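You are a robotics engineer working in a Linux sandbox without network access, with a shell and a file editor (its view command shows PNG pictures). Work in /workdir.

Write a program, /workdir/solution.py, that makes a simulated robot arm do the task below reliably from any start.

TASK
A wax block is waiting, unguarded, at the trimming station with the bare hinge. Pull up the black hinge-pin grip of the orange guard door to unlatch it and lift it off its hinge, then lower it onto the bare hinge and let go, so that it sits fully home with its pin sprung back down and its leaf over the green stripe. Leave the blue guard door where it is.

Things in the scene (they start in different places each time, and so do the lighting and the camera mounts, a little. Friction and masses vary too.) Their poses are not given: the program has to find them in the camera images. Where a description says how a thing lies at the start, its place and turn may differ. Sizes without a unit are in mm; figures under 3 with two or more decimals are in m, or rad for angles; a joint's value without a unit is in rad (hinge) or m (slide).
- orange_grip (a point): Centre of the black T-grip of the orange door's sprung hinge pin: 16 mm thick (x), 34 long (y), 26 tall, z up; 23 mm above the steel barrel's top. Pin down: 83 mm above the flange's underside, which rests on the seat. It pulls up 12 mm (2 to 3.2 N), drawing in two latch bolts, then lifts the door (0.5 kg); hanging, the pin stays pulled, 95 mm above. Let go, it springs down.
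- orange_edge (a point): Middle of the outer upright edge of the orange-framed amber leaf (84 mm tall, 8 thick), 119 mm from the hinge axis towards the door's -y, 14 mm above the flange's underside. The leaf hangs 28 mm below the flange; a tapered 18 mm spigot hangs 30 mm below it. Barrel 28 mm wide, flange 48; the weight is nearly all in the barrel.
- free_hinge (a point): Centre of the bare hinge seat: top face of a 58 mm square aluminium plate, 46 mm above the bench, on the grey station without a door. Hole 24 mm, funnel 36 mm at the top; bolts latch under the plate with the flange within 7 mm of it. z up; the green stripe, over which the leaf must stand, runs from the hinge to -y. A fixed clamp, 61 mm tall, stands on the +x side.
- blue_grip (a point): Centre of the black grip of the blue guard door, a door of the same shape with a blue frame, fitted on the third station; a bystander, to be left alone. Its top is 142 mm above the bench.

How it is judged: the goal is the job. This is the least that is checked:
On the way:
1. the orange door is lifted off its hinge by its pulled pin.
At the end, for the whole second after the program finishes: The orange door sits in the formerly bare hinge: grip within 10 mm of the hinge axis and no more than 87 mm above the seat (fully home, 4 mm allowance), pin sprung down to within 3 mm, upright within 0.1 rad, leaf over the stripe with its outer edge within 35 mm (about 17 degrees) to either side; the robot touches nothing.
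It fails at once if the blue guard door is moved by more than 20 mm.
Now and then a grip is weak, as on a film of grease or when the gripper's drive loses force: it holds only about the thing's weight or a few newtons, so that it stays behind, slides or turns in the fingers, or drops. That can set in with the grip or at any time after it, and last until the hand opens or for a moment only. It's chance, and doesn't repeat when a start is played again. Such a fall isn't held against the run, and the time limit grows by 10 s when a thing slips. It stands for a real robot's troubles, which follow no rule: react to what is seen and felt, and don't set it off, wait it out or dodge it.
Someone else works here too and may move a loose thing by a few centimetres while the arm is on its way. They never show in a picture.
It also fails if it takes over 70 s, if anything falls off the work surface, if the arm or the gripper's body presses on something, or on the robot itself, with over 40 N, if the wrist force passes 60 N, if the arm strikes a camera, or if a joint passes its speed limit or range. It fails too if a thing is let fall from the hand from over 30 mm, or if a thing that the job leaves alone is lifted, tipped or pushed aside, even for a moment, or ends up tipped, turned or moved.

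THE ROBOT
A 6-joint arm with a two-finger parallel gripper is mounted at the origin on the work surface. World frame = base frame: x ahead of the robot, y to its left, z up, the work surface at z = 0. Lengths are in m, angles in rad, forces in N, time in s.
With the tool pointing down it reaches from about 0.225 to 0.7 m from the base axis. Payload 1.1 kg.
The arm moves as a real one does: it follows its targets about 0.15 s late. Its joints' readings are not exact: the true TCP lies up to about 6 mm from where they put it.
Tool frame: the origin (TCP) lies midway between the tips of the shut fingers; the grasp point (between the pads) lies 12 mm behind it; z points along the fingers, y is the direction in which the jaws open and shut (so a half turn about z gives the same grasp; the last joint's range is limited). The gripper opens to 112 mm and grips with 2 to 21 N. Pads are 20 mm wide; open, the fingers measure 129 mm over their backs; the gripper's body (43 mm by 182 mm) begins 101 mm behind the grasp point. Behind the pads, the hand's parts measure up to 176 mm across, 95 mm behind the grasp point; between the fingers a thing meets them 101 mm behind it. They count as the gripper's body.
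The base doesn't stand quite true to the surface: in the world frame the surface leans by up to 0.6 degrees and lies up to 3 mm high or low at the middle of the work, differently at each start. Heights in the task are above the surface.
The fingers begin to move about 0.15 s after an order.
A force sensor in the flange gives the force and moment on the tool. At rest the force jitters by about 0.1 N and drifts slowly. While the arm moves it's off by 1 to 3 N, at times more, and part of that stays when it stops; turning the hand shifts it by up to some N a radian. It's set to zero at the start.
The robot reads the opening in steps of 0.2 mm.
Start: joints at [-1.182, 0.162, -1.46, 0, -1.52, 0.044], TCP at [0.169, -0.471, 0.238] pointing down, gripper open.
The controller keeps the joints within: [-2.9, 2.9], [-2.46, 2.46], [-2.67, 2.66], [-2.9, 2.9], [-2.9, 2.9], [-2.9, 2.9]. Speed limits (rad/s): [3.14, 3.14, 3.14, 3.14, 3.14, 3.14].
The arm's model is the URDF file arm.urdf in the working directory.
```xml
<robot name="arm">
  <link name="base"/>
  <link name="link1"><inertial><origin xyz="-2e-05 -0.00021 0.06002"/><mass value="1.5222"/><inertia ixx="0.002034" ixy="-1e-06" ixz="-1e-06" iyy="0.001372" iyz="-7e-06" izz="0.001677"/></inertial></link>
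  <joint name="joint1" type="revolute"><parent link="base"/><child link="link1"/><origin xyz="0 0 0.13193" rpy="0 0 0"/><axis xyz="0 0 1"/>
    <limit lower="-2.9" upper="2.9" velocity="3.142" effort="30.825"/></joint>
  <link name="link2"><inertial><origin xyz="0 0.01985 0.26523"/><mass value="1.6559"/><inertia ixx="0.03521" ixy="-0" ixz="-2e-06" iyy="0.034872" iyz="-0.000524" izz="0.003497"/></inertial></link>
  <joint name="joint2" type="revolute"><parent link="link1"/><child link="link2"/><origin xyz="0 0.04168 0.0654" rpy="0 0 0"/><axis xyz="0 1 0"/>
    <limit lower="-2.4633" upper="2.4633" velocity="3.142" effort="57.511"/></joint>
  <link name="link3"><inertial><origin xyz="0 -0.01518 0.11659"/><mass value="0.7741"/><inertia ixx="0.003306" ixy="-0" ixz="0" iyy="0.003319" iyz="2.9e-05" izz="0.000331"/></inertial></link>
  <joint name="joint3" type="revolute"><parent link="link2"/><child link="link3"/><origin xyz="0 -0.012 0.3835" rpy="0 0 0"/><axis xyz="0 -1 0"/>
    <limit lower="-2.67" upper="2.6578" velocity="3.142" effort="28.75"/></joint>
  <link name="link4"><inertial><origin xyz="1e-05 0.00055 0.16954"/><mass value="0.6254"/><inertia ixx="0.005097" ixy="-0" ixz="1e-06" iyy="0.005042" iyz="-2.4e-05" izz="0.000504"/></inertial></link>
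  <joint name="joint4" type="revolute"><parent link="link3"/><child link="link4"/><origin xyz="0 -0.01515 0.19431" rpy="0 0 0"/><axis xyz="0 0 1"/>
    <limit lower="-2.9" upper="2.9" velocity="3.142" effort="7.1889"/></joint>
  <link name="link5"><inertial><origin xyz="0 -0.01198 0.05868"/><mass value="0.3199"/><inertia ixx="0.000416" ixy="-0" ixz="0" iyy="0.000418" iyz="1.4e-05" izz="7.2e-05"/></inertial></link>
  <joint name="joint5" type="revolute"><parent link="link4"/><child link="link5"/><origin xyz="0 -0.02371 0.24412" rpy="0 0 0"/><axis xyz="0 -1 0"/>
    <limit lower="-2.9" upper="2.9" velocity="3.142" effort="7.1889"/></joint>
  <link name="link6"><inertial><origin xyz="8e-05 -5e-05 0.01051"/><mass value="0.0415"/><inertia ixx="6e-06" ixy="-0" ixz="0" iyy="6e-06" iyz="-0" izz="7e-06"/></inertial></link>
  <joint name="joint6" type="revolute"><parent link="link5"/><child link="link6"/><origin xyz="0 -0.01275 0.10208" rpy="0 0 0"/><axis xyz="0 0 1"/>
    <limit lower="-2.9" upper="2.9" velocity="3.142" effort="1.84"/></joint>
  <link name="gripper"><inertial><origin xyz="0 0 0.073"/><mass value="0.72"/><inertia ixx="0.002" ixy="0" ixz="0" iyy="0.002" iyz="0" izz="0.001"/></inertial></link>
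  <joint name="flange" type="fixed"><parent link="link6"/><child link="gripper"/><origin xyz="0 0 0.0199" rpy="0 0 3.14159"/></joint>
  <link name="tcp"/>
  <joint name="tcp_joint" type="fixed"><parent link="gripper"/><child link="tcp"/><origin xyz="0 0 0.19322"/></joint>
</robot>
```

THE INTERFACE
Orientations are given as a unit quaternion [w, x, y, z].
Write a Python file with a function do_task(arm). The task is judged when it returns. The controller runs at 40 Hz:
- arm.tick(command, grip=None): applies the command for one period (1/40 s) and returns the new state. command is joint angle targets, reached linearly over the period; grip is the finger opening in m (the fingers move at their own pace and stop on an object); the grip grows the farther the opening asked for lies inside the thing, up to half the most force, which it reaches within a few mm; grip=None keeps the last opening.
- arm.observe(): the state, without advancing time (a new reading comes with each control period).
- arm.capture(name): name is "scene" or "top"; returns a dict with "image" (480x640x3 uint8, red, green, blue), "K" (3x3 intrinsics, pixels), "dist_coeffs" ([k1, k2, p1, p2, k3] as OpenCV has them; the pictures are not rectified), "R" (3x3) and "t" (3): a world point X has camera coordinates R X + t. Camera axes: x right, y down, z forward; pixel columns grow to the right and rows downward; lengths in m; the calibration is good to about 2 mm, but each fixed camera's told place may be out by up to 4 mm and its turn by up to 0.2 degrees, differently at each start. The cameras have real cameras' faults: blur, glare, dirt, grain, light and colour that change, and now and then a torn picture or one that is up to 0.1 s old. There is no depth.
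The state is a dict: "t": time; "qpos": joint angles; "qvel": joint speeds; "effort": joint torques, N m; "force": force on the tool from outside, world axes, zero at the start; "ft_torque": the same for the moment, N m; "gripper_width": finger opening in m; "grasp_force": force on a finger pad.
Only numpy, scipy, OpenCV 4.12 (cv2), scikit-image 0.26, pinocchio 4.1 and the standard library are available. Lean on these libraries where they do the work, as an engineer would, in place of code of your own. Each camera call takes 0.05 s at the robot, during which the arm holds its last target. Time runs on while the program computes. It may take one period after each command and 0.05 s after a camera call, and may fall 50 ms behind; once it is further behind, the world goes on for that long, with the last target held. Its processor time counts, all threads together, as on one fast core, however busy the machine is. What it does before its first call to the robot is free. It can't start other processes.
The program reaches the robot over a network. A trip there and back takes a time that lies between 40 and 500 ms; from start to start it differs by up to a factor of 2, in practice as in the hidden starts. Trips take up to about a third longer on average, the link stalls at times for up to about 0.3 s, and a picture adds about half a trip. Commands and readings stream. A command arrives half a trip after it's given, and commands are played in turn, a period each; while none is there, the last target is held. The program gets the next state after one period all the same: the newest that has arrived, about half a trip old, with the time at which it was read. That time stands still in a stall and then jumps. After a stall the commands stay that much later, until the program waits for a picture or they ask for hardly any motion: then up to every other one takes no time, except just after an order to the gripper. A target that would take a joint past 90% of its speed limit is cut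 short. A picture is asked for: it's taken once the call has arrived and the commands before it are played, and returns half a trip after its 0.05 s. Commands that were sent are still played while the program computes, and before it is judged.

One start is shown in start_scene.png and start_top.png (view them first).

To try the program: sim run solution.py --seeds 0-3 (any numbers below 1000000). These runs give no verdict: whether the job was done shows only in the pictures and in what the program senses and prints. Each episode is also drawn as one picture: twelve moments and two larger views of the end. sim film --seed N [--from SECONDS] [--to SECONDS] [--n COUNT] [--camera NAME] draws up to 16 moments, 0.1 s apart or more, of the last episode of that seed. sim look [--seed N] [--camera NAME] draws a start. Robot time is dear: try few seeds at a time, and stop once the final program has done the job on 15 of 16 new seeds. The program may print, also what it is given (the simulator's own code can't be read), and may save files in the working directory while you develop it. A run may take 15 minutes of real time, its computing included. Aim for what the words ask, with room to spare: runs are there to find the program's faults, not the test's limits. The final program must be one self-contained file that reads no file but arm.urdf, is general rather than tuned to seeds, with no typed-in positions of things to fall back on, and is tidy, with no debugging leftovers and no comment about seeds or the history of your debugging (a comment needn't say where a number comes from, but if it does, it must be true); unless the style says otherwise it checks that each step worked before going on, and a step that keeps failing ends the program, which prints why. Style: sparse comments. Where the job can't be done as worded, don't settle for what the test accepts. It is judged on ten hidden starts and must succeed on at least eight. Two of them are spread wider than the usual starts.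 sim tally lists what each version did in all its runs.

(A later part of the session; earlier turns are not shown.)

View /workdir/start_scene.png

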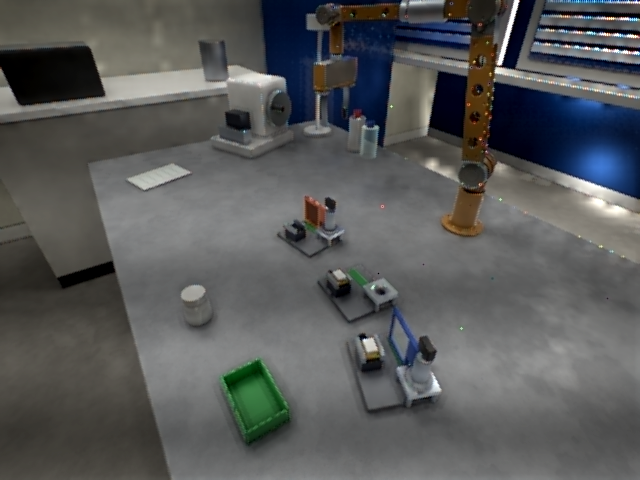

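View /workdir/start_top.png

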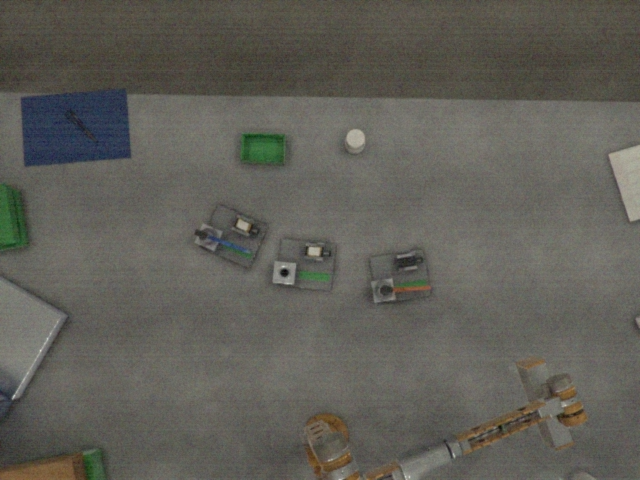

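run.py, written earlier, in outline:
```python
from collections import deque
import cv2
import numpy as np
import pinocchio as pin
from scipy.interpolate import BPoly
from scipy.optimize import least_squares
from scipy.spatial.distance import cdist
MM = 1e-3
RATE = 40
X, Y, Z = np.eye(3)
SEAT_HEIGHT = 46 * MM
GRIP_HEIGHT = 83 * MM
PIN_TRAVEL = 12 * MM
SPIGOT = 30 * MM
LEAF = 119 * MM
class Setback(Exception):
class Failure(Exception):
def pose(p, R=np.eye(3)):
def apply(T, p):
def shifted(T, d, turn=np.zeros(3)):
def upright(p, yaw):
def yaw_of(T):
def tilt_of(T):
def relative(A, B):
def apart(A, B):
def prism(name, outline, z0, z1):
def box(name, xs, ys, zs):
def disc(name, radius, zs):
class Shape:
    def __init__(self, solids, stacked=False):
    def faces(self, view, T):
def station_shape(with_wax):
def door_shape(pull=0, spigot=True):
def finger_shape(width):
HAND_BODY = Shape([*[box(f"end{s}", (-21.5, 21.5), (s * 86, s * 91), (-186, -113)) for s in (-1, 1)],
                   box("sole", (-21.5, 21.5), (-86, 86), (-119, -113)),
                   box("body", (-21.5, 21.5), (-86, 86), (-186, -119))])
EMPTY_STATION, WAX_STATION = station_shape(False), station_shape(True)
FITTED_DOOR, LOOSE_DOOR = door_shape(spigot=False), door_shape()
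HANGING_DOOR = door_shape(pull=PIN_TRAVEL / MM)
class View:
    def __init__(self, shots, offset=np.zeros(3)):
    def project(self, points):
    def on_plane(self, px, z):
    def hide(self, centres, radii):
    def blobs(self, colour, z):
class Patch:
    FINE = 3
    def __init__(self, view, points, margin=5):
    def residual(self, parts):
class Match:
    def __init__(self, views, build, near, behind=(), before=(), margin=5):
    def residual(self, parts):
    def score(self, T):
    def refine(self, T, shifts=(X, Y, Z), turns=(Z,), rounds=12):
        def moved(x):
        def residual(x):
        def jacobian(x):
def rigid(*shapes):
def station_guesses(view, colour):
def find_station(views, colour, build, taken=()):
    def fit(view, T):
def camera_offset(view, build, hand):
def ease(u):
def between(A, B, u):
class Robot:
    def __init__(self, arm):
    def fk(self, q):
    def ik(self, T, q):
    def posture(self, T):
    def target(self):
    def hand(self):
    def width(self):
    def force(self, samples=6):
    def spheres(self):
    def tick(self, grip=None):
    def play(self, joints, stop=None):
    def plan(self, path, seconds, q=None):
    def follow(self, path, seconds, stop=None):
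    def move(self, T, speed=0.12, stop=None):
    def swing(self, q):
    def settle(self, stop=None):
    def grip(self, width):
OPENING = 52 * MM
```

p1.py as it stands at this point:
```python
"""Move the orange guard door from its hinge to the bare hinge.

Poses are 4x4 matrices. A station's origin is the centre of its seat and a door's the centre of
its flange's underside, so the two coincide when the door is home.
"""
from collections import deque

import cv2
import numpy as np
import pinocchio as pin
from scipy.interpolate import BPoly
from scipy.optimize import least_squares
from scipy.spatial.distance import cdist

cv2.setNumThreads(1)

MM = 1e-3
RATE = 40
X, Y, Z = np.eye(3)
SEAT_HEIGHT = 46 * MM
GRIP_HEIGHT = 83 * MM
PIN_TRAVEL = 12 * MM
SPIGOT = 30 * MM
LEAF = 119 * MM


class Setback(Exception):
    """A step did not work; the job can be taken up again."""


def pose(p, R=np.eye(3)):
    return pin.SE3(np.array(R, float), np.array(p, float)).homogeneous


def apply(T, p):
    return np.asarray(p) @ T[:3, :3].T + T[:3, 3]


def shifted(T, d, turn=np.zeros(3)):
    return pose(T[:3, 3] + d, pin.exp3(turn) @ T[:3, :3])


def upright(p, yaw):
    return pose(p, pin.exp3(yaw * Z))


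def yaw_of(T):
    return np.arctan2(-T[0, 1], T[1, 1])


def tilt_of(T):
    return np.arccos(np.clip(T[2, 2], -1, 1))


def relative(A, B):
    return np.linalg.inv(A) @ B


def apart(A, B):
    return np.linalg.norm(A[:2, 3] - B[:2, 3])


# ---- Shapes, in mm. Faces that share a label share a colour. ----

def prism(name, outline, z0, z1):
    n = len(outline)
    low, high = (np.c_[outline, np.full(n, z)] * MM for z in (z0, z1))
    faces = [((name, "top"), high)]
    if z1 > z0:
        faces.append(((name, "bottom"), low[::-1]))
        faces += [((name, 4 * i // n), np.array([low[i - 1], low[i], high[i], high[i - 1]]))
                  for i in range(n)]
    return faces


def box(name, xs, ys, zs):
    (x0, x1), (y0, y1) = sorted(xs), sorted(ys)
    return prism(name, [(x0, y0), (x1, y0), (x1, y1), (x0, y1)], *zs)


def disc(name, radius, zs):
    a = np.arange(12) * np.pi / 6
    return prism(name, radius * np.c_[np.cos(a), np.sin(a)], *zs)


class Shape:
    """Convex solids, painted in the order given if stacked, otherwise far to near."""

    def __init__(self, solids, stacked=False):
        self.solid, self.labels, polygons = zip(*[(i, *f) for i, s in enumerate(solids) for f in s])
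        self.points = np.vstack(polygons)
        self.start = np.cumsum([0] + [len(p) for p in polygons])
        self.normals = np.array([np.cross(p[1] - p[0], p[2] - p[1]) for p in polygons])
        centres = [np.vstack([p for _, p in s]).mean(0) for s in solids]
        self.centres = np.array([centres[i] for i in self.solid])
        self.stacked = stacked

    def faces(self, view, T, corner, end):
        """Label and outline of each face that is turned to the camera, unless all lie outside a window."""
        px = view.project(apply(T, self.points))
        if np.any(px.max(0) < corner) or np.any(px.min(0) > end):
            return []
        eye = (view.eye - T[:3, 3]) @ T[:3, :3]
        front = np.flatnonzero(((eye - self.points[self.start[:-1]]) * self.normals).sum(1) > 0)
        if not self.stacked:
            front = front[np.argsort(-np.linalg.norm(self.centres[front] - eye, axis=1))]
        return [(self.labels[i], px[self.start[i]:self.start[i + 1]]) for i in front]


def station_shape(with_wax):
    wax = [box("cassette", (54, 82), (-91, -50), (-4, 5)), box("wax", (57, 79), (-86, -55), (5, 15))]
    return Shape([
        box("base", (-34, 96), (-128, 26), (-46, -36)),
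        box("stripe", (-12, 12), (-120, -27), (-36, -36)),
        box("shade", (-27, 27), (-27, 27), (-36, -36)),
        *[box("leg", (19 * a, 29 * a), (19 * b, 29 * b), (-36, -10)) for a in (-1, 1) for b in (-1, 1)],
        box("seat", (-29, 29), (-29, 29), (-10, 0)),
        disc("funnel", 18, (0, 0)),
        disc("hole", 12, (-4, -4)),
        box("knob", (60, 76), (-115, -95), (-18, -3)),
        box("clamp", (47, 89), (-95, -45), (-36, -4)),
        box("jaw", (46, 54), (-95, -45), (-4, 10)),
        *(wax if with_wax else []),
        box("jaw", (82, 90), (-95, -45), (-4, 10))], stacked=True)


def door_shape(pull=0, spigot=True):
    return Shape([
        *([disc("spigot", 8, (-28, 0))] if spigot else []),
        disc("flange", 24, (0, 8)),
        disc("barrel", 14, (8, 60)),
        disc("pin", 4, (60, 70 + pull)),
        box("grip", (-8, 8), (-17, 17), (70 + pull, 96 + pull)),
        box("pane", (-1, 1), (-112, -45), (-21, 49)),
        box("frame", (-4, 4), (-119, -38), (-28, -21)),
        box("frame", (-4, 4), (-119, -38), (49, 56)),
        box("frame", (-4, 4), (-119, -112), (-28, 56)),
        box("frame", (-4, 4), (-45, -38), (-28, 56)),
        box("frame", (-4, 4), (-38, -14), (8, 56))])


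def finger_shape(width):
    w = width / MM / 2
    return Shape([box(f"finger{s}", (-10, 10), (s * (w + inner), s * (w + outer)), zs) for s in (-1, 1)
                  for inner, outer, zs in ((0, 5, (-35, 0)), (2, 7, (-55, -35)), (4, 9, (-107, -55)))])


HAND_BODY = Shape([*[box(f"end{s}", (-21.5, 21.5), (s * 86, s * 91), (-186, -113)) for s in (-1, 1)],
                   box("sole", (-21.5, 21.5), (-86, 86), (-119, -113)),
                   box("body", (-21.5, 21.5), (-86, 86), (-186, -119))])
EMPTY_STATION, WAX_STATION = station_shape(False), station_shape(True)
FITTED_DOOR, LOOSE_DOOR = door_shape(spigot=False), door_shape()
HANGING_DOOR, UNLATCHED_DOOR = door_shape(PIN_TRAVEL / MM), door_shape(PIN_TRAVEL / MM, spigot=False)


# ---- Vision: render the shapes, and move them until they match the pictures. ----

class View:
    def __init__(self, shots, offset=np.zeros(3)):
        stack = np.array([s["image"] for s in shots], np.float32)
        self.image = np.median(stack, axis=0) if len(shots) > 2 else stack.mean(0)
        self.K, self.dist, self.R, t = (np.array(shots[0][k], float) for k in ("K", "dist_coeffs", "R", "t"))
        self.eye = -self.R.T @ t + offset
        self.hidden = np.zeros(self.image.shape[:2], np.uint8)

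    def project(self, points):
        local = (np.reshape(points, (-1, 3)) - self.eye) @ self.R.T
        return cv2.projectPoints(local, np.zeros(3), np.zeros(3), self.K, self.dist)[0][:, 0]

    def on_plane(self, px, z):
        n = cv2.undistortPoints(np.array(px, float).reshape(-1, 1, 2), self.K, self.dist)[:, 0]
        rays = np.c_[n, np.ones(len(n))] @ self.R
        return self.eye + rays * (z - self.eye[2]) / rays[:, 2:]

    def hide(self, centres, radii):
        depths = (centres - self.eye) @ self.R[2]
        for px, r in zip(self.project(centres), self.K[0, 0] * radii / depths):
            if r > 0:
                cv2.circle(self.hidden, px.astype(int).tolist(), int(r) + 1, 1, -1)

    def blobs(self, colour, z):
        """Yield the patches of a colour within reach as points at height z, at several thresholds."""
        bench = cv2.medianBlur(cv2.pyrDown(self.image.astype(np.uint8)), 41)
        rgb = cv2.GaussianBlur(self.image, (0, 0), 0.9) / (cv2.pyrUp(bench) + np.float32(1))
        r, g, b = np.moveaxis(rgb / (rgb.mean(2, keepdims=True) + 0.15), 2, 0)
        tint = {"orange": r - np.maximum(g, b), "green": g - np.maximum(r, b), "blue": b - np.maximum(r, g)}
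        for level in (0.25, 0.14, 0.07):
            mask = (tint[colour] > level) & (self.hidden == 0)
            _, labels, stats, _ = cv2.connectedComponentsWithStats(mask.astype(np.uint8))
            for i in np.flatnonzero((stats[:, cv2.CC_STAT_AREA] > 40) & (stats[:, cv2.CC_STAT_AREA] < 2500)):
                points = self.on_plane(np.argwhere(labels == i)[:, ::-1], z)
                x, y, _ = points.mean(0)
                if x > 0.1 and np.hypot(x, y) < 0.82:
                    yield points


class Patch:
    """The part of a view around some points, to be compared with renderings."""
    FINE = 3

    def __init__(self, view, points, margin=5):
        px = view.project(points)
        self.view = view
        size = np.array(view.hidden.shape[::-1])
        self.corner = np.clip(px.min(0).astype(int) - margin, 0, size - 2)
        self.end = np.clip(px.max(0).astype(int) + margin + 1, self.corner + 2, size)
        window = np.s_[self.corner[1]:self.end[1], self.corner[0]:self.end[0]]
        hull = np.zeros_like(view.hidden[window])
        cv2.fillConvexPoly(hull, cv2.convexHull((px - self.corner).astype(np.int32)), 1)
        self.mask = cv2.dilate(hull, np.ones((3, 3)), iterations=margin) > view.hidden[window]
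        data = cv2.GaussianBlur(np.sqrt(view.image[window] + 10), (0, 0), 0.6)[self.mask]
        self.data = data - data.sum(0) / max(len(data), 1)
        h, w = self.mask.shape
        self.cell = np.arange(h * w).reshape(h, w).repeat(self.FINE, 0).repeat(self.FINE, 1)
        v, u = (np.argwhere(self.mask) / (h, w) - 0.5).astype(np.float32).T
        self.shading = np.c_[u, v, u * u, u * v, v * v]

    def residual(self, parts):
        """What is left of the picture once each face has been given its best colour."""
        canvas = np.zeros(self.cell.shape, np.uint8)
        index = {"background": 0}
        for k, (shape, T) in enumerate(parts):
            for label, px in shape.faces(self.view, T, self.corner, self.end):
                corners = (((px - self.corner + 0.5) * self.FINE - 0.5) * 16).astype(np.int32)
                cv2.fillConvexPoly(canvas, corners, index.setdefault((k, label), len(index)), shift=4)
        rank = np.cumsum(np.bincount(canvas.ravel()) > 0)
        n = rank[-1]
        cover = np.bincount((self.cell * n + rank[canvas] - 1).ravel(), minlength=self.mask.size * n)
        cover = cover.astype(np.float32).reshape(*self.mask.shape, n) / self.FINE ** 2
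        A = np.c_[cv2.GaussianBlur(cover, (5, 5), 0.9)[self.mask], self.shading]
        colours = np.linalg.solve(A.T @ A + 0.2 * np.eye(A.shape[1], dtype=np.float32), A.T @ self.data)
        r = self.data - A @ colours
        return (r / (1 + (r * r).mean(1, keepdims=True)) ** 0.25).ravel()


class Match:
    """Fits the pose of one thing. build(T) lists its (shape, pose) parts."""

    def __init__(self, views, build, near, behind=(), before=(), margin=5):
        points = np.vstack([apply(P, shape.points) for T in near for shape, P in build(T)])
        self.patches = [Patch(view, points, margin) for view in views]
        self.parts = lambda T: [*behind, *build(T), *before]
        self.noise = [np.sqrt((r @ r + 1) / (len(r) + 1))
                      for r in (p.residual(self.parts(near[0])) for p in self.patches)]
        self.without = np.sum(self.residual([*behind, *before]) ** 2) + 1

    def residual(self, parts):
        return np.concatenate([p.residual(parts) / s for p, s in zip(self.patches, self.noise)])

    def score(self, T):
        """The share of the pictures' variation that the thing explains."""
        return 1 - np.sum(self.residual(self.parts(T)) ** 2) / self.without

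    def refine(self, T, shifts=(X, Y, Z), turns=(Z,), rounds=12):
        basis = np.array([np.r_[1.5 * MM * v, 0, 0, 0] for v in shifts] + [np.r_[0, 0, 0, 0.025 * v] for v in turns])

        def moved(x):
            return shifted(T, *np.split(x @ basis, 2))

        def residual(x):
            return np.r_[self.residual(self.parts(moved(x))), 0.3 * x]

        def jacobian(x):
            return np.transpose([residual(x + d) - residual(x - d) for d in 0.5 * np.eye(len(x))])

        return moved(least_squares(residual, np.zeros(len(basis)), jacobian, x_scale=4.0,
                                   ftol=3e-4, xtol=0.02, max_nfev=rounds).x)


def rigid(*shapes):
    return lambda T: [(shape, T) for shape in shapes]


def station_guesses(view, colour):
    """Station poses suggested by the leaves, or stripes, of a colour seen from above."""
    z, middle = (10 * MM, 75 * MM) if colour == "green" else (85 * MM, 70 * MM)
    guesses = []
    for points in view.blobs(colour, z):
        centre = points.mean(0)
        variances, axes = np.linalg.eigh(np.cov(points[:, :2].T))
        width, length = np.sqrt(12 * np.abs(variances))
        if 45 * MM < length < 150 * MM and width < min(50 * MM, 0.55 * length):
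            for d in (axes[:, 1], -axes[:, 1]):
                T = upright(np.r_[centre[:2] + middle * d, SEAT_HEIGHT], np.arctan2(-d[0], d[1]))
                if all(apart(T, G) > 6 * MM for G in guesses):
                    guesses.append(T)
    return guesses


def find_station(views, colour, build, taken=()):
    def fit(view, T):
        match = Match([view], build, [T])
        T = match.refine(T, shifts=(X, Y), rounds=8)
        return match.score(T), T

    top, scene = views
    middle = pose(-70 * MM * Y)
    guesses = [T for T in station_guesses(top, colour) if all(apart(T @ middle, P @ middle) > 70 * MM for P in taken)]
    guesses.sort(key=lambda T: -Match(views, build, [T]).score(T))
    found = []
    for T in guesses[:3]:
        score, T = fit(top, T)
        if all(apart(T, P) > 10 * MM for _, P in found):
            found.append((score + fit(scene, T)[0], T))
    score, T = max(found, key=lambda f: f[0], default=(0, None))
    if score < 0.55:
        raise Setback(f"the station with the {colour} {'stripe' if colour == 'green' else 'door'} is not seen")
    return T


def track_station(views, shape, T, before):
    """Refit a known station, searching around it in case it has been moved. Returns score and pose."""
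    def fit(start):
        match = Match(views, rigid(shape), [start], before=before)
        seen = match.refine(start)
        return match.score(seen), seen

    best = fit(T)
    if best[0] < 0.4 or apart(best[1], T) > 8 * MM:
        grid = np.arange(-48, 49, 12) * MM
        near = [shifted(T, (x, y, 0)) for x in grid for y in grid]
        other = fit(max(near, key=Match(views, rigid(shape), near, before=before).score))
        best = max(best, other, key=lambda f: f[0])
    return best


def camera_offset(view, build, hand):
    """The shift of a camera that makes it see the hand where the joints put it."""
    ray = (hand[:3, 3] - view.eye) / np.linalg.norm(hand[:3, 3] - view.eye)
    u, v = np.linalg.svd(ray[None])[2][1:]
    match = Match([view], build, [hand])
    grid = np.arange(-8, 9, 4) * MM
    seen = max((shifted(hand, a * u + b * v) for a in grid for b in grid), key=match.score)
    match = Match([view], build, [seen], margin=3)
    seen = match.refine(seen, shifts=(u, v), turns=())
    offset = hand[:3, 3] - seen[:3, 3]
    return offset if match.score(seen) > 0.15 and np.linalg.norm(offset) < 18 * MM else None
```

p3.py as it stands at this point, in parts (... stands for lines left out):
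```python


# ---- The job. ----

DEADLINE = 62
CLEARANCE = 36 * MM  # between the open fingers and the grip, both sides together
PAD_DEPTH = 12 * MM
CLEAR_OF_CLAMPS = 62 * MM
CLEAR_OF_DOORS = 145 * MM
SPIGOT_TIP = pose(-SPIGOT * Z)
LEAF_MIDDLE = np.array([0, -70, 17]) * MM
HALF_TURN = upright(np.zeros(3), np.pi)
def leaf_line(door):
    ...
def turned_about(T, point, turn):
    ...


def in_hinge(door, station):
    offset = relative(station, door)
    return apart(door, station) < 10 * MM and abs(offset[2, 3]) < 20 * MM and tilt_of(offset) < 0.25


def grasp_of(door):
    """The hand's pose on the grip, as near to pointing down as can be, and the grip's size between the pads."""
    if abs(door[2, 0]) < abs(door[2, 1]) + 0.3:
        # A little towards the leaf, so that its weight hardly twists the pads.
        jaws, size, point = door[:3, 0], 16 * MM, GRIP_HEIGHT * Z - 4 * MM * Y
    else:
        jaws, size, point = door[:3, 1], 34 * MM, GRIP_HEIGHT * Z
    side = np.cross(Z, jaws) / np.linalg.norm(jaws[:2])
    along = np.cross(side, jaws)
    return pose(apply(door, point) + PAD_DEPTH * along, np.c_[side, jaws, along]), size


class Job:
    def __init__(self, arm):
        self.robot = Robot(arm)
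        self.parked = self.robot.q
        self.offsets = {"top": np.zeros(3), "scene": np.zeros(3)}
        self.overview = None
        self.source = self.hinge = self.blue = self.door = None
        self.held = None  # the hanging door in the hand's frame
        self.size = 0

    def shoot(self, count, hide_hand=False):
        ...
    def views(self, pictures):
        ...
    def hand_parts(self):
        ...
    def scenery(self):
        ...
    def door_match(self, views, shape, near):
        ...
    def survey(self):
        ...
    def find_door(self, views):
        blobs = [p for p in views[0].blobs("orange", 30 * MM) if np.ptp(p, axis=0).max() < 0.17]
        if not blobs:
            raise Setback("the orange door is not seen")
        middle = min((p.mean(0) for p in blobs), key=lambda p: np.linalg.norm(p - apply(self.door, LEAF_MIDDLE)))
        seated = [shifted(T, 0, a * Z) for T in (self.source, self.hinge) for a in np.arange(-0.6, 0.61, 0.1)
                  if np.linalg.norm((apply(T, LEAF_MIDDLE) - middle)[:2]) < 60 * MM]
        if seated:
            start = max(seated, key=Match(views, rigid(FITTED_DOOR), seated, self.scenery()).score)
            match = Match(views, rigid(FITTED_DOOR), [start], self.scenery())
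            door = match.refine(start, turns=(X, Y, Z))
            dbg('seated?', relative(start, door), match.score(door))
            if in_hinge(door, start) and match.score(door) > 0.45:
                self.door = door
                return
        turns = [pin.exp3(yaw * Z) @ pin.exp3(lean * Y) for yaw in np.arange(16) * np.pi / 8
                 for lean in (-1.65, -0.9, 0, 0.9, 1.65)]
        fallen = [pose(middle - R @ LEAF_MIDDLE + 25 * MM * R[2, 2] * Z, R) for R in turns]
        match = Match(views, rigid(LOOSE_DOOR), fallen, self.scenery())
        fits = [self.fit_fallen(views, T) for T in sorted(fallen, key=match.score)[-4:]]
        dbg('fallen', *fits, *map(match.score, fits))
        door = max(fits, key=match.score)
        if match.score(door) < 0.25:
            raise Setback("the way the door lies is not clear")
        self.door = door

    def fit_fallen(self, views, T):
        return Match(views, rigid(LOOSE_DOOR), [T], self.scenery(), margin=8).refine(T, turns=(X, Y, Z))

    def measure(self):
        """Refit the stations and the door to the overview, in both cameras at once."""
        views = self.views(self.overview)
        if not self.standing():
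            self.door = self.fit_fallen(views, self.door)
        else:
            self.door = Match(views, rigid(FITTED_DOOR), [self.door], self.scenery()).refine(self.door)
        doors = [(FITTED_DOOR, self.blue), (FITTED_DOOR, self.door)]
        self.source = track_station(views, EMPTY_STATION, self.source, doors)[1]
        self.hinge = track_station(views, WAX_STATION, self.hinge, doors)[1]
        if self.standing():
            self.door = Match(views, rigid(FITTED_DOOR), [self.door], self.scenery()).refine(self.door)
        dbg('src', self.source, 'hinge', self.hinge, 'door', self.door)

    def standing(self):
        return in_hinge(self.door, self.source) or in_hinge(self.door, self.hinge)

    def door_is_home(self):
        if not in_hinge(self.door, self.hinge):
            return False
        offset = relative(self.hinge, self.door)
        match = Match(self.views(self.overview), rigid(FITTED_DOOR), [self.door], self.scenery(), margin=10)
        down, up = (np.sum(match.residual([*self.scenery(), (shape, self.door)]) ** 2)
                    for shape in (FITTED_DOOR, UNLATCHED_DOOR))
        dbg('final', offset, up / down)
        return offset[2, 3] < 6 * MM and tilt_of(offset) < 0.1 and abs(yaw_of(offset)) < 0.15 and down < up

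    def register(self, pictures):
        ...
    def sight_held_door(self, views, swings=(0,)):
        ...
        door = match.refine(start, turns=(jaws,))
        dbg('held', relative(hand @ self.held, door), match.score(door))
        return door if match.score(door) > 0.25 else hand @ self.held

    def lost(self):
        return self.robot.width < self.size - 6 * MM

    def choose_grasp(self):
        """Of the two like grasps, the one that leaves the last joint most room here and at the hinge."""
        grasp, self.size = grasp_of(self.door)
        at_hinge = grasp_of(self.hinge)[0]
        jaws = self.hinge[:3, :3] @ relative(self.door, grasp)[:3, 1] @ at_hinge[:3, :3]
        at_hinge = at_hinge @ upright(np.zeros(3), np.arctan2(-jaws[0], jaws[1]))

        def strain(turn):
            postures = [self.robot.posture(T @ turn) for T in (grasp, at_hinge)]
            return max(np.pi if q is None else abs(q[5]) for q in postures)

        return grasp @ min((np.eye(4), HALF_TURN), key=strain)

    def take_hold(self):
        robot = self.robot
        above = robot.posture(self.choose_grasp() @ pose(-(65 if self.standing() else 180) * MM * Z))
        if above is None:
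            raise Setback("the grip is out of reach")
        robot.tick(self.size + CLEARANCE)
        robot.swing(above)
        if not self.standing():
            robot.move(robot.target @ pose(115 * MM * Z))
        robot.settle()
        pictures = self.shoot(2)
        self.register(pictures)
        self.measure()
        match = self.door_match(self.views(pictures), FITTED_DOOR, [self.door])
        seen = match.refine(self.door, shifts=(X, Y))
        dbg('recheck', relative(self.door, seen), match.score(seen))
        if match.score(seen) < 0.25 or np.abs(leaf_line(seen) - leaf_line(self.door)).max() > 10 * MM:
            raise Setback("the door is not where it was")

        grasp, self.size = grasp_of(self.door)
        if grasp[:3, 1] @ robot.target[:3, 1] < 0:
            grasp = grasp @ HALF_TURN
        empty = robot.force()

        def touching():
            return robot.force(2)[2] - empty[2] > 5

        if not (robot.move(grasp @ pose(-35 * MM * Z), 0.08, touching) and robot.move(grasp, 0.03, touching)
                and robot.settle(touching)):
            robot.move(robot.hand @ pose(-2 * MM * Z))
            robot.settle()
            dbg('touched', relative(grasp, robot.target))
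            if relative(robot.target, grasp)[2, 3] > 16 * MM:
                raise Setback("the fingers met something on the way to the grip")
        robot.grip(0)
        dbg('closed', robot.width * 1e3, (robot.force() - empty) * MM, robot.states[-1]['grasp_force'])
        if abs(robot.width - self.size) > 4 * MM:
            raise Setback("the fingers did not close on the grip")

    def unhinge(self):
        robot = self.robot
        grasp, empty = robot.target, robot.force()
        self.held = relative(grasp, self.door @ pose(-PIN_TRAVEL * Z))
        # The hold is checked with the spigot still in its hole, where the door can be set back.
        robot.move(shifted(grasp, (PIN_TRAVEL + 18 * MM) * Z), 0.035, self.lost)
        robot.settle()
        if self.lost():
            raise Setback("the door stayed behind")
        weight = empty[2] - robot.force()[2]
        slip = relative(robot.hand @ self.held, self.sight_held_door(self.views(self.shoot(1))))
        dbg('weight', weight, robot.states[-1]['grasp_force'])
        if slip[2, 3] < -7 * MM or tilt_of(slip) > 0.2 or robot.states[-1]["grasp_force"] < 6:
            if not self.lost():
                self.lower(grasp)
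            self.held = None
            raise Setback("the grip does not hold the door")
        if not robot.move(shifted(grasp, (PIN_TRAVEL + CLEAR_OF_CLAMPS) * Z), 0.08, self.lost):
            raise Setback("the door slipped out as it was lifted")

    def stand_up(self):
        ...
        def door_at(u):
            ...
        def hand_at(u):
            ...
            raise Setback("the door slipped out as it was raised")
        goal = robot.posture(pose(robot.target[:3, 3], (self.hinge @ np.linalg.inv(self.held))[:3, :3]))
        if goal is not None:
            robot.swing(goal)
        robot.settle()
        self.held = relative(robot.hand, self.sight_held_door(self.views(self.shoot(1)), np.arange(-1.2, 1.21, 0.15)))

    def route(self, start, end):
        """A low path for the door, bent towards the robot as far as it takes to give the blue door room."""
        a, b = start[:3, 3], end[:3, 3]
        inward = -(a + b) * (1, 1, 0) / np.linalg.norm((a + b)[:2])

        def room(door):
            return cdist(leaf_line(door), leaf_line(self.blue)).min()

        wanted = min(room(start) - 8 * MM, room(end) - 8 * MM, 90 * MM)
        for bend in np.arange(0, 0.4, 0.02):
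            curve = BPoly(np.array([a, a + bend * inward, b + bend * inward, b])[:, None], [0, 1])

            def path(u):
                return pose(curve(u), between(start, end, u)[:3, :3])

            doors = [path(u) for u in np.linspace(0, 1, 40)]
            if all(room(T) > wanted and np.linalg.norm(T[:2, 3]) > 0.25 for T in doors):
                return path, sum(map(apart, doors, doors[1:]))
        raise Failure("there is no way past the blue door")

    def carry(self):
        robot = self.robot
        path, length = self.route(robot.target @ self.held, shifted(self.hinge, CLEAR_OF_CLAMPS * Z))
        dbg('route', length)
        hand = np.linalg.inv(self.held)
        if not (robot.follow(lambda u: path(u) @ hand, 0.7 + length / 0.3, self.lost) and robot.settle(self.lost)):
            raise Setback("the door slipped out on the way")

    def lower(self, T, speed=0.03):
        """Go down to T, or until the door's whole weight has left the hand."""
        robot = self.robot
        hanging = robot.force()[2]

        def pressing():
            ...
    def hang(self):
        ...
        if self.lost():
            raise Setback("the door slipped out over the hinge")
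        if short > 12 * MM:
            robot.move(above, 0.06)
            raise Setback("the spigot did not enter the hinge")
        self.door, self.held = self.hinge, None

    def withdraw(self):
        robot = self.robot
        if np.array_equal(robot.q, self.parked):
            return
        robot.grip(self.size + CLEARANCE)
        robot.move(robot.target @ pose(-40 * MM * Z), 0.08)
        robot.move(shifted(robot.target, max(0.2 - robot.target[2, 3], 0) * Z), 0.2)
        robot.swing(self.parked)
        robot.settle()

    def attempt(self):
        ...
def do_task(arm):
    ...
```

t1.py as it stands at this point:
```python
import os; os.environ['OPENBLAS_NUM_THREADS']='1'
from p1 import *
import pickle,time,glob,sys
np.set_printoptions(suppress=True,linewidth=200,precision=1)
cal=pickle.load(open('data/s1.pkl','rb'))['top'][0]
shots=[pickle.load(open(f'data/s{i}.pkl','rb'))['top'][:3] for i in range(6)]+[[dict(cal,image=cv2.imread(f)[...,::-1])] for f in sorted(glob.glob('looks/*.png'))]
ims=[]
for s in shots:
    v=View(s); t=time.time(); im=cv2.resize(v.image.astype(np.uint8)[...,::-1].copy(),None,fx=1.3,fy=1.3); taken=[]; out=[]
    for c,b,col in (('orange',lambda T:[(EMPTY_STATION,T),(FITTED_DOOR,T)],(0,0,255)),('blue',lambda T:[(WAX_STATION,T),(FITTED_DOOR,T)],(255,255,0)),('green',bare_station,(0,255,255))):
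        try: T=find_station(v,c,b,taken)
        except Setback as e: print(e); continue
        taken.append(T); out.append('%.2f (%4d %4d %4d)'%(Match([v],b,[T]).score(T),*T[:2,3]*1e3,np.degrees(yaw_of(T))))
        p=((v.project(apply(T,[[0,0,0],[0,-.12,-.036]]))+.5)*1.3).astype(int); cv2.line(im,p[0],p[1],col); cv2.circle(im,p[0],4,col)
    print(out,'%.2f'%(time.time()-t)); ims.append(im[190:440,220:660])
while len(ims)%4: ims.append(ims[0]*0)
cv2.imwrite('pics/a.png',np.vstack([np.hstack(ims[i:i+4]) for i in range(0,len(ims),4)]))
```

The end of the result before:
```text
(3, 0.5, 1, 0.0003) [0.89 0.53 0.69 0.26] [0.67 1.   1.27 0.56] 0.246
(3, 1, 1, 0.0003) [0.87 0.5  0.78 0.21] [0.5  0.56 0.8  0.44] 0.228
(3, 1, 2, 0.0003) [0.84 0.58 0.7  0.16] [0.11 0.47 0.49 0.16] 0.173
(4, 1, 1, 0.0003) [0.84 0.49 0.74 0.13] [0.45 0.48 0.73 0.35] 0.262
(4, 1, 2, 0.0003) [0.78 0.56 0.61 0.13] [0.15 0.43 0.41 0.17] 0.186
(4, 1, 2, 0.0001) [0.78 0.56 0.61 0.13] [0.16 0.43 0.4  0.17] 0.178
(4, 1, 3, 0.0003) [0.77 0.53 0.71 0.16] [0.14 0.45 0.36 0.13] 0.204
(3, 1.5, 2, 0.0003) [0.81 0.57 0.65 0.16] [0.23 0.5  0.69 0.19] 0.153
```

```bash
cd /workdir; python3 - <<'E'
def rep(s,a,b):
    assert s.count(a)==1,a
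    return s.replace(a,b)
def sec(s,a,b,new):
    i=s.index(a); j=s.index(b,i) if b else len(s)
    return s[:i]+new+s[j:]
s=open('p1.py').read()
s=rep(s,'FINE = 3','FINE = 4')
s=rep(s,'''            return np.transpose([residual(x + d) - residual(x - d) for d in 0.5 * np.eye(len(x))])''','''            # Half the true slope: with sharp renderings, plain Gauss-Newton steps fall short.
            return np.transpose([residual(x + d) - residual(x - d) for d in np.eye(len(x))]) / 4''')
s=rep(s,'def blobs(self, colour, z):','def blobs(self, colour, z, reach=0.82):')
s=rep(s,'np.hypot(x, y) < 0.82','np.hypot(x, y) < reach')
open('p1.py','w').write(s)

s=open('p3.py').read()
s=rep(s,'DEADLINE = 62\n','TIME_LIMIT, SLIP_ALLOWANCE = 70, 10\nSECONDS_TO_LOOK, SECONDS_TO_MOVE_DOOR = 8, 20\n')
s=sec(s,'def grasp_of','class Job','''def grasp_of(door, lean=0):
    """The hand's pose on the grip, leaning about the jaws' axis, and the grip's size between the pads."""
    if abs(door[2, 0]) < abs(door[2, 1]) + 0.3:
        # A little towards the leaf, so that its weight twists the pads less.
        jaws, size, point = door[:3, 0], 16 * MM, GRIP_HEIGHT * Z - 4 * MM * Y
    else:
        jaws, size, point = door[:3, 1], 34 * MM, GRIP_HEIGHT * Z
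    side = pin.exp3(lean * jaws) @ np.cross(Z, jaws) / np.linalg.norm(jaws[:2])
    along = np.cross(side, jaws)
    depth = PAD_DEPTH if abs(door[2, 0]) < 0.9 else 5 * MM
    return pose(apply(door, point) + depth * along, np.c_[side, jaws, along]), size


def hand_gap(hand, opening, points):
    """The least distance from some points to the open hand, taken as three boxes."""
    local = apply(np.linalg.inv(hand), points) / MM
    local[:, 1] = np.abs(local[:, 1])
    w = opening / MM / 2
    boxes = [((-10, w, -113), (10, w + 9, 4)), ((-22, 0, -190), (22, 91, -107))]
    return min(np.linalg.norm(local - np.clip(local, low, high), axis=1).min() for low, high in boxes) * MM


def lattice(xs, ys, zs):
    return np.stack(np.meshgrid(*(np.linspace(*r, 10) for r in (xs, ys, zs))), -1).reshape(-1, 3) * MM


DOOR_BULK = np.vstack([lattice((-4, 4), (-119, 0), (-28, 56)), lattice((-14, 14), (-17, 17), (0, 96))])
STATION_BULK = np.vstack([lattice((-29, 29), (-29, 29), (-36, 0)), lattice((46, 90), (-110, -45), (-36, 15))])


''')
s=rep(s,'''        self.size = 0

''','''        self.size = 0
        self.time_limit = TIME_LIMIT

    def time_left(self):
        return self.time_limit - self.robot.arm.observe()["t"]

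''')
s=rep(s,'blobs("orange", 30 * MM)','blobs("orange", 30 * MM, reach=1.0)')
s=sec(s,'    def measure','    def standing','''    def measure(self):
        """Refit the stations and the door to the overview, in both cameras at once."""
        views = self.views(self.overview)
        self.fit_door(views)
        doors = [(FITTED_DOOR, self.blue), (FITTED_DOOR, self.door)]
        self.source = track_station(views, EMPTY_STATION, self.source, doors)[1]
        self.hinge = track_station(views, WAX_STATION, self.hinge, doors)[1]
        self.fit_door(views)
        dbg('src', self.source, 'hinge', self.hinge, 'door', self.door)

    def fit_door(self, views):
        if not self.standing():
            self.door = self.fit_fallen(views, self.door)
            return
        station = min(self.source, self.hinge, key=lambda T: apart(T, self.door))
        match = Match(views, rigid(FITTED_DOOR), [self.door], self.scenery())
        perched = match.refine(self.door)
        seated = match.refine(upright(station[:3, 3], yaw_of(perched)), shifts=(X, Y))
        dbg('perched', relative(seated, perched), match.score(perched) - match.score(seated))
        self.door = perched if match.score(perched) > match.score(seated) + 0.04 else seated

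''')
s=sec(s,'    def choose_grasp','    def take_hold','''    def choose_grasp(self):
        """The grasp with room around the hand, little lean, and the last joint far from its stops."""
        obstacles = np.vstack([apply(T, STATION_BULK) for T in (self.source, self.hinge, self.blue)])
        over_hinge = grasp_of(self.hinge)[0]
        options = []
        for lean in (0,) if self.standing() else np.arange(-0.75, 0.76, 0.25):
            grasp, self.size = grasp_of(self.door, lean)
            opening = self.size + CLEARANCE
            if hand_gap(grasp, opening, apply(self.blue, DOOR_BULK)) < 14 * MM:
                continue
            squeeze = max(0, 1 - hand_gap(grasp, opening, obstacles) / (8 * MM))
            for hand in (grasp, grasp @ HALF_TURN):
                jaws = self.hinge[:3, :3] @ relative(self.door, hand)[:3, 1] @ over_hinge[:3, :3]
                at_hinge = over_hinge @ upright(np.zeros(3), np.arctan2(-jaws[0], jaws[1]))
                postures = [self.robot.posture(T) for T in (hand, overhead(hand), at_hinge)]
                if all(q is not None for q in postures):
                    strain = max(abs(q[5]) for q in postures)
                    options.append((4 * squeeze + abs(lean) + 0.1 * strain, lean, hand))
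        if not options:
            raise Setback("the hand cannot get at the grip")
        return min(options, key=lambda option: option[0])[1:]

''')
s=rep(s,'def hand_gap','''def overhead(grasp):
    backed = grasp @ pose(-65 * MM * Z)
    return shifted(backed, max(0.18 - backed[2, 3], 0) * Z)


def hand_gap''')
s=sec(s,'        above = robot.posture(self.choose','        robot.settle()','''        lean, grasp = self.choose_grasp()
        dbg('lean', lean)
        robot.tick(self.size + CLEARANCE)
        robot.swing(robot.posture(overhead(grasp)))
        if not self.standing():
            robot.move(grasp @ pose(-65 * MM * Z))
''')
s=rep(s,'''        grasp, self.size = grasp_of(self.door)
        if grasp[:3, 1] @ robot''','''        grasp, size = grasp_of(self.door, lean)
        if size != self.size:
            raise Setback("the door lies otherwise than it seemed")
        if grasp[:3, 1] @ robot''')
s=rep(s,'grasp, empty = robot.target, robot.force()','grasp = robot.target')
s=rep(s,'        weight = empty[2] - robot.force()[2]\n','')
s=rep(s,"        dbg('weight', weight, robot.states[-1]['grasp_force'])\n",'')
s=sec(s,'    def route','    def carry','''    def route(self, start, end):
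        """A low path for the door over the open bench on the robot's side, giving the blue door room."""
        a, b = start[:3, 3], end[:3, 3]
        inward = -(a + b) * (1, 1, 0) / np.linalg.norm((a + b)[:2])

        def room(door):
            return cdist(leaf_line(door), leaf_line(self.blue)).min()

        def bent(first, second):
            curve = BPoly(np.array([a, a + first * inward, b + second * inward, b])[:, None], [0, 1])
            return lambda u: pose(curve(u), between(start, end, ease(u))[:3, :3])

        wanted = min(room(start) - 5 * MM, room(end) - 5 * MM, 100 * MM)
        bends = min(0.13, apart(start, end)) + np.arange(0, 0.3, 0.07)
        best = (0, None, None)
        for pair in sorted(product(bends, bends), key=sum):
            path = bent(*pair)
            doors = [path(u) for u in np.linspace(0, 1, 40)]
            gap = min(map(room, doors))
            if gap > best[0] and all(np.linalg.norm(T[:2, 3]) > min(0.24, np.linalg.norm(a[:2]) - 0.06) for T in doors):
                best = gap, path, sum(map(apart, doors, doors[1:]))
            if best[0] > max(wanted, 18 * MM):
                break
        dbg('gap', best[0] * 1e3)
        if best[0] <= 18 * MM:
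            raise Setback("there is no way past the blue door")
        return best[1:]

''')
s=sec(s,'    def withdraw',None,'''    def let_go(self):
        robot = self.robot
        robot.grip(self.size + CLEARANCE)
        robot.move(robot.target @ pose(-45 * MM * Z), 0.08)
        self.at_grip = False

    def park(self):
        robot = self.robot
        if not np.array_equal(robot.q, self.parked):
            robot.move(shifted(robot.target, max(0.19 - robot.target[2, 3], 0) * Z), 0.2)
            robot.swing(self.parked)
            robot.settle()

    def attempt(self):
        """Take the job on from wherever it stands. Returns True once the door is seen to be home."""
        if self.held is not None and self.lost():
            self.door, self.held = self.robot.hand @ self.held, None
            self.time_limit = TIME_LIMIT + SLIP_ALLOWANCE
        if self.held is None:
            if self.at_grip:
                self.let_go()
            self.park()
            self.survey()
            if self.door_is_home():
                return True
            if self.time_left() < SECONDS_TO_MOVE_DOOR:
                raise Setback("the door is not home and there is no time to move it")
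            self.take_hold()
            if self.standing():
                self.unhinge()
            else:
                self.stand_up()
        self.carry()
        self.hang()
        self.let_go()
        return False


def do_task(arm):
    job = Job(arm)
    for _ in range(6):
        try:
            if job.attempt():
                print("Done: the orange door is home on the bare hinge.")
                return
            why = "the door was hung, but has not been checked"
        except Setback as setback:
            why = str(setback)
            print(f"Setback: {why}.")
        if job.time_left() < SECONDS_TO_LOOK:
            break
    print(f"Stopping: {why}.")
''')
s=rep(s,'''        robot.move(robot.target @ pose(-45 * MM * Z), 0.08)
        self.at_grip = False
''','''        self.at_grip = False
        robot.move(robot.target @ pose(-np.clip(0.2 - robot.target[2, 3], 0, 45 * MM) * Z), 0.08)
''')
s=rep(s,'        self.size = 0\n','        self.size = 0  # of the grip, between the pads\n        self.at_grip = False\n')
s=rep(s,'''        empty = robot.force()

''','''        self.at_grip = True
        empty = robot.force()

''')
open('p3.py','w').write(s)
E
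sed -i 's/^from collections import deque/&\nfrom itertools import product/' p1.py
cat p1.py p2.py p3.py dev.py > run.py; cat run.py drop.py > rund.py
cat > t4.py <<'E'
import os; os.environ['OPENBLAS_NUM_THREADS']='1'
from run import *
class A:
    def observe(s): return dict(qpos=np.array([-1.182,.162,-1.46,0,-1.52,.044]),t=0)
r=Robot(A())
for z in (.12,.18,.2,.27):
    print(z,max(x for x in np.arange(.5,.85,.005) if r.posture(pose([x,0,z],grasp_of(np.eye(4))[0][:3,:3])) is not None))
m=1
for x,y in ((.42,.2),(.7,0),(.6,.4),(.45,-.3),(.68,-.25)):
    q=r.posture(overhead(grasp_of(upright([x,y,.046],0))[0])); print(min(r.fk(r.q+u*(q-r.q))[2,3] for u in np.linspace(0,1,30)))
E
python3 t4.py; sim run run.py --seeds 116-121 | grep -v drawn
```

```text
0.12 0.7850000000000003
0.18 0.7650000000000002
0.2 0.7550000000000002
0.27 0.7250000000000002
0.18199998275064375
0.181996998389524
0.18199994424804639
0.1819965291625389
0.18199980549705236
seed 116: ran (60.18 s, 11.47 s of it while the program computed)
  peaks (forces smoothed over 0.04 s; joint_speed as a share of its limit): {'wrist_N': 15.42, 'joint_speed': 0.42}
  printed:
    4.0 lean 0
    8.5 offset top [3.6 -2.5 0.1]
    8.6 offset scene [2.8 -1.9 -0.4]
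    9.0 perched (-0.1 0.2 0.2|0.0 0.0 0.2) 0.00
    9.8 perched (0.9 0.4 3.2|0.0 0.0 0.1) 0.03
    9.8 src (529.5 109.7 43.1|0.0 0.0 22.1) hinge (558.1 -256.9 45.4|0.0 0.0 16.6) door (528.9 113.5 43.1|0.0 0.0 28.6)
    10.0 recheck (-0.1 0.1 0.0|0.0 0.0 0.1) 0.65
    12.9 closed 15.92 [0.3 0.3 0.3] 10.41
    15.6 held (-1.3 0.3 5.6|1.1 0.0 -0.0) 0.69
    16.1 gap 122.56
    16.1 route 0.46
    20.4 held (-13.5 -14.2 -5.0|1.6 0.0 -0.0) 0.80
    20.5 error (-14.1 -8.9 -5.2|1.6 -0.0 -0.2) 0.67
    23.6 lowered 9.83 4.61 15.92
    29.6 seated? (-10.0 -0.2 10.0|-3.2 6.1 8.2) 0.51
    29.9 perched (-8.5 -2.8 10.8|-3.1 6.2 6.0) 0.17
    30.6 src (530.6 112.1 45.1|0.0 0.0 21.6) hinge (560.3 -259.9 46.9|0.0 0.0 17.5) door (550.9 -261.8 56.5|-3.2 5.3 18.7)
    30.6 final (-9.6 1.0 9.6|-2.3 5.7 1.2) 0.95
    30.6 lean 0
    34.1 offset top [0.8 -1.7 0.4]
    34.2 offset scene [2.0 -1.0 0.3]
    34.6 perched (-12.1 -9.1 10.6|-2.3 5.7 0.3) 0.25
    35.4 src (528.7 112.0 44.0|0.0 0.0 21.6) hinge (560.7 -256.9 49.1|0.0 0.0 17.1) door (550.9 -260.3 59.1|-2.9 4.8 18.4)
    35.6 recheck (-5.5 -7.2 -0.8|-0.1 -0.0 0.9) 0.62
    38.7 closed 19.10 [1.6 -0.2 4.8] 9.44
    45.8 held (-5.0 15.4 15.7|5.0 0.0 -0.0) 0.81
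    45.8 gap 477.72
    45.8 route 0.04
    48.6 held (0.6 0.2 -0.7|0.4 0.0 -0.0) 0.74
    48.8 error (3.2 3.5 2.7|0.4 0.0 0.7) 0.65
    51.6 lowered -7.83 5.06 15.32
    57.5 seated? (-1.0 8.6 1.4|0.8 -0.4 2.4) 0.71
    57.9 perched (1.0 0.8 1.4|0.7 -0.5 -0.5) 0.00
    58.7 perched (-0.1 0.2 0.4|0.0 0.0 0.1) 0.00
    58.7 src (528.7 112.0 44.0|0.0 0.0 21.6) hinge (558.2 -259.2 45.5|0.0 0.0 16.7) door (555.2 -253.7 45.5|0.0 0.0 19.1)
    58.7 final (-1.2 6.2 0.0|0.0 0.0 2.4) 1.12
    Done: the orange door is home on the bare hinge.
    log 00524
seed 117: ran (30.59 s, 5.81 s of it while the program computed)
  peaks (forces smoothed over 0.04 s; joint_speed as a share of its limit): {'wrist_N': 6.34, 'joint_speed': 0.5}
  printed:
    3.1 lean 0
    7.0 offset top [2.2 -2.9 0.1]
    7.2 offset scene [2.5 -0.7 -1.6]
    7.5 perched (-0.0 -0.2 1.3|0.0 0.0 0.2) 0.00
    8.5 perched (-0.2 0.1 -0.6|0.0 0.0 0.2) -0.00
    8.5 src (479.8 10.7 47.9|0.0 -0.0 -3.2) hinge (541.1 311.3 47.7|0.0 -0.0 -7.6) door (478.7 11.9 47.9|0.0 0.0 0.6)
    8.7 recheck (0.0 -0.1 0.0|0.0 0.0 0.1) 0.72
    11.5 closed 15.92 [0.4 0.2 0.5] 10.46
    14.1 held (-0.3 -0.4 0.4|1.0 0.0 -0.0) 0.69
    14.7 gap 58.81
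    14.7 route 0.40
    18.5 held (2.1 -0.3 -0.1|0.8 0.0 -0.0) 0.66
    18.8 error (3.3 1.7 1.8|0.8 -0.0 -0.6) 0.69
    21.4 lowered -8.74 3.91 15.92
    28.0 seated? (-0.8 -1.2 0.1|-0.7 0.4 0.5) 0.71
    28.4 perched (-0.4 -0.4 0.1|-0.7 0.4 0.5) 0.00
    29.1 perched (0.3 0.8 1.7|0.0 0.0 0.2) 0.01
    29.1 src (479.2 12.0 48.0|0.0 -0.0 -3.5) hinge (539.2 308.7 46.0|0.0 -0.0 -6.5) door (540.2 309.8 46.0|0.0 -0.0 -7.7)
    29.1 final (0.9 1.3 0.0|0.0 -0.0 -1.3) 1.12
    Done: the orange door is home on the bare hinge.
    log 00117
seed 118: ran (33.91 s, 5.89 s of it while the program computed)
  peaks (forces smoothed over 0.04 s; joint_speed as a share of its limit): {'wrist_N': 6.92, 'joint_speed': 0.63}
  printed:
    3.6 lean 0
    8.5 offset top [0.4 -0.5 0.1]
    8.6 offset scene [2.6 -1.2 0.1]
    8.9 perched (-0.4 -0.3 -1.7|0.0 -0.0 -0.1) 0.00
    9.6 perched (0.1 0.4 1.2|0.0 0.0 0.4) 0.00
    9.6 src (604.3 -36.7 43.8|0.0 0.0 36.4) hinge (526.5 372.6 45.0|0.0 -0.0 -13.5) door (602.5 -35.2 43.8|0.0 0.0 38.1)
    9.8 recheck (-1.6 -0.7 0.0|0.0 0.0 0.7) 0.70
    12.7 closed 16.12 [1.1 0.8 0.6] 10.40
    15.6 held (2.2 0.2 4.3|1.4 0.0 -0.0) 0.66
    16.2 gap 162.84
    16.2 route 0.50
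    20.8 held (0.3 -6.4 -0.4|-0.1 -0.0 0.0) 0.69
    21.0 error (0.7 -4.4 1.4|-0.1 0.0 -0.4) 0.64
    23.7 lowered -9.05 3.14 15.92
    31.2 seated? (-3.5 -2.9 -1.3|-1.3 0.5 2.1) 0.75
    31.6 perched (-1.3 -1.6 -1.4|-1.3 0.5 0.8) 0.01
    32.4 perched (0.7 1.2 1.1|0.0 -0.0 -0.1) 0.00
    32.4 src (604.1 -35.2 44.3|0.0 0.0 36.0) hinge (525.5 370.6 44.0|0.0 -0.0 -12.9) door (523.1 370.9 44.0|0.0 -0.0 -12.0)
    32.4 final (-2.4 -0.2 0.0|0.0 0.0 0.9) 1.22
    Done: the orange door is home on the bare hinge.
    log 01856
seed 119: ran (30.5 s, 6.22 s of it while the program computed)
  peaks (forces smoothed over 0.04 s; joint_speed as a share of its limit): {'wrist_N': 5.14, 'joint_speed': 0.53}
  printed:
    3.2 lean 0
    7.5 offset top [0.7 -5.3 -1.2]
    7.7 offset scene [-0.1 3.5 -1.9]
    8.1 perched (0.3 1.3 3.1|0.0 -0.0 -0.0) 0.00
    9.4 perched (0.4 1.7 3.5|0.0 -0.0 -0.2) 0.01
    9.4 src (635.0 323.0 45.1|0.0 -0.0 -26.5) hinge (602.7 -65.2 44.8|0.0 -0.0 -15.6) door (637.2 325.5 45.1|0.0 -0.0 -30.2)
    9.5 recheck (0.0 -0.0 0.0|0.0 -0.0 -0.0) 0.57
    12.3 closed 15.92 [0.2 0.3 0.5] 10.49
    14.7 held (-0.7 1.8 1.4|2.5 0.0 -0.0) 0.56
    15.2 gap 139.00
    15.2 route 0.48
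    19.4 held (-1.4 -0.1 1.4|-0.4 -0.0 0.0) 0.70
    19.7 error (-1.6 1.6 1.3|-0.4 0.0 -0.2) 0.72
    22.3 lowered -9.28 2.08 15.92
    28.2 seated? (-0.3 1.0 -0.9|0.2 -0.7 -1.0) 0.69
    28.4 perched (1.1 -0.2 -0.9|0.2 -0.7 -0.5) 0.01
    29.1 perched (0.0 -0.3 -1.0|0.0 0.0 0.1) 0.00
    29.1 src (636.0 324.5 47.5|0.0 -0.0 -26.5) hinge (601.9 -66.7 45.1|0.0 -0.0 -15.4) door (601.8 -63.7 45.1|0.0 -0.0 -16.4)
    29.1 final (-0.9 2.9 0.0|0.0 -0.0 -0.9) 1.11
    Done: the orange door is home on the bare hinge.
    log 00639
seed 120: ran (30.22 s, 6.56 s of it while the program computed)
  peaks (forces smoothed over 0.04 s; joint_speed as a share of its limit): {'wrist_N': 5.91, 'joint_speed': 0.47}
  printed:
    2.7 lean 0
    6.3 offset top [1.9 9.5 -0.3]
    6.4 offset scene [2.8 -4.5 3.9]
    6.7 perched (0.7 4.3 3.4|0.0 -0.0 -0.2) 0.01
    8.6 perched (-0.9 -3.8 -6.4|0.0 0.0 0.2) 0.03
    8.6 src (463.1 -51.1 56.3|0.0 -0.0 -21.8) hinge (516.6 205.2 51.6|0.0 0.0 4.7) door (468.1 -47.9 56.3|0.0 -0.0 -28.3)
    8.7 recheck (0.4 0.2 0.0|0.0 0.0 0.0) 0.72
    11.4 closed 15.92 [-0.0 0.0 -0.1] 10.45
    13.9 held (-1.3 2.9 0.7|5.9 0.0 -0.0) 0.63
    14.5 gap 169.54
    14.5 route 0.36
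    18.3 held (0.8 -7.1 -6.4|-1.0 -0.0 0.0) 0.73
    18.5 error (0.7 -7.5 -6.3|-1.0 -0.0 0.1) 0.61
    21.0 lowered -9.27 1.89 15.92
    27.3 seated? (-0.5 -0.0 -3.5|-1.0 0.2 0.5) 0.67
    27.6 perched (-1.7 -2.0 -3.5|-1.0 0.2 -0.1) 0.01
    28.8 perched (-1.7 -1.3 -3.3|0.0 -0.0 -0.2) 0.01
    28.8 src (462.3 -50.4 57.0|0.0 -0.0 -21.3) hinge (516.9 204.8 52.1|0.0 0.0 5.0) door (518.1 207.6 52.1|0.0 0.0 5.2)
    28.8 final (1.4 2.7 0.0|0.0 0.0 0.2) 1.16
    Done: the orange door is home on the bare hinge.
    log 02546
seed 121: ran (29.97 s, 4.91 s of it while the program computed)
  peaks (forces smoothed over 0.04 s; joint_speed as a share of its limit): {'wrist_N': 6.13, 'joint_speed': 0.55}
  printed:
    2.9 lean 0
    6.7 offset top [5.3 3.8 0.4]
    6.9 offset scene [4.2 -2.3 -0.8]
    7.2 perched (-0.1 -0.4 -2.5|0.0 -0.0 -0.7) 0.01
    7.9 perched (0.5 0.4 1.8|0.0 0.0 0.1) -0.00
    7.9 src (489.0 -10.5 42.0|0.0 0.0 0.7) hinge (456.6 192.6 42.8|0.0 0.0 1.3) door (490.5 -9.6 42.0|0.0 0.0 4.5)
    8.1 recheck (1.3 1.2 0.0|0.0 -0.0 -0.9) 0.75
    11.0 closed 16.12 [0.7 -0.1 -0.2] 10.37
    13.5 held (-0.1 0.0 3.8|0.6 0.0 -0.0) 0.73
    14.1 gap 94.35
    14.1 route 0.32
    17.7 held (0.7 1.2 3.8|1.2 0.0 -0.0) 0.71
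    17.9 error (2.1 3.4 5.3|1.2 -0.0 -0.7) 0.75
    21.2 lowered -6.92 10.48 15.92
    27.7 seated? (-1.3 0.6 3.1|-0.3 0.1 0.1) 0.71
    27.8 perched (0.4 0.9 3.2|-0.3 0.1 0.9) 0.02
    28.5 perched (1.2 1.1 4.0|0.0 0.0 0.5) 0.03
    28.5 src (489.0 -9.9 42.0|0.0 0.0 0.8) hinge (455.5 190.8 41.0|0.0 0.0 1.8) door (453.8 190.7 41.0|0.0 0.0 0.8)
    28.5 final (-1.7 -0.1 0.0|0.0 -0.0 -1.0) 1.06
    Done: the orange door is home on the bare hinge.
    log 02329
6 run
```

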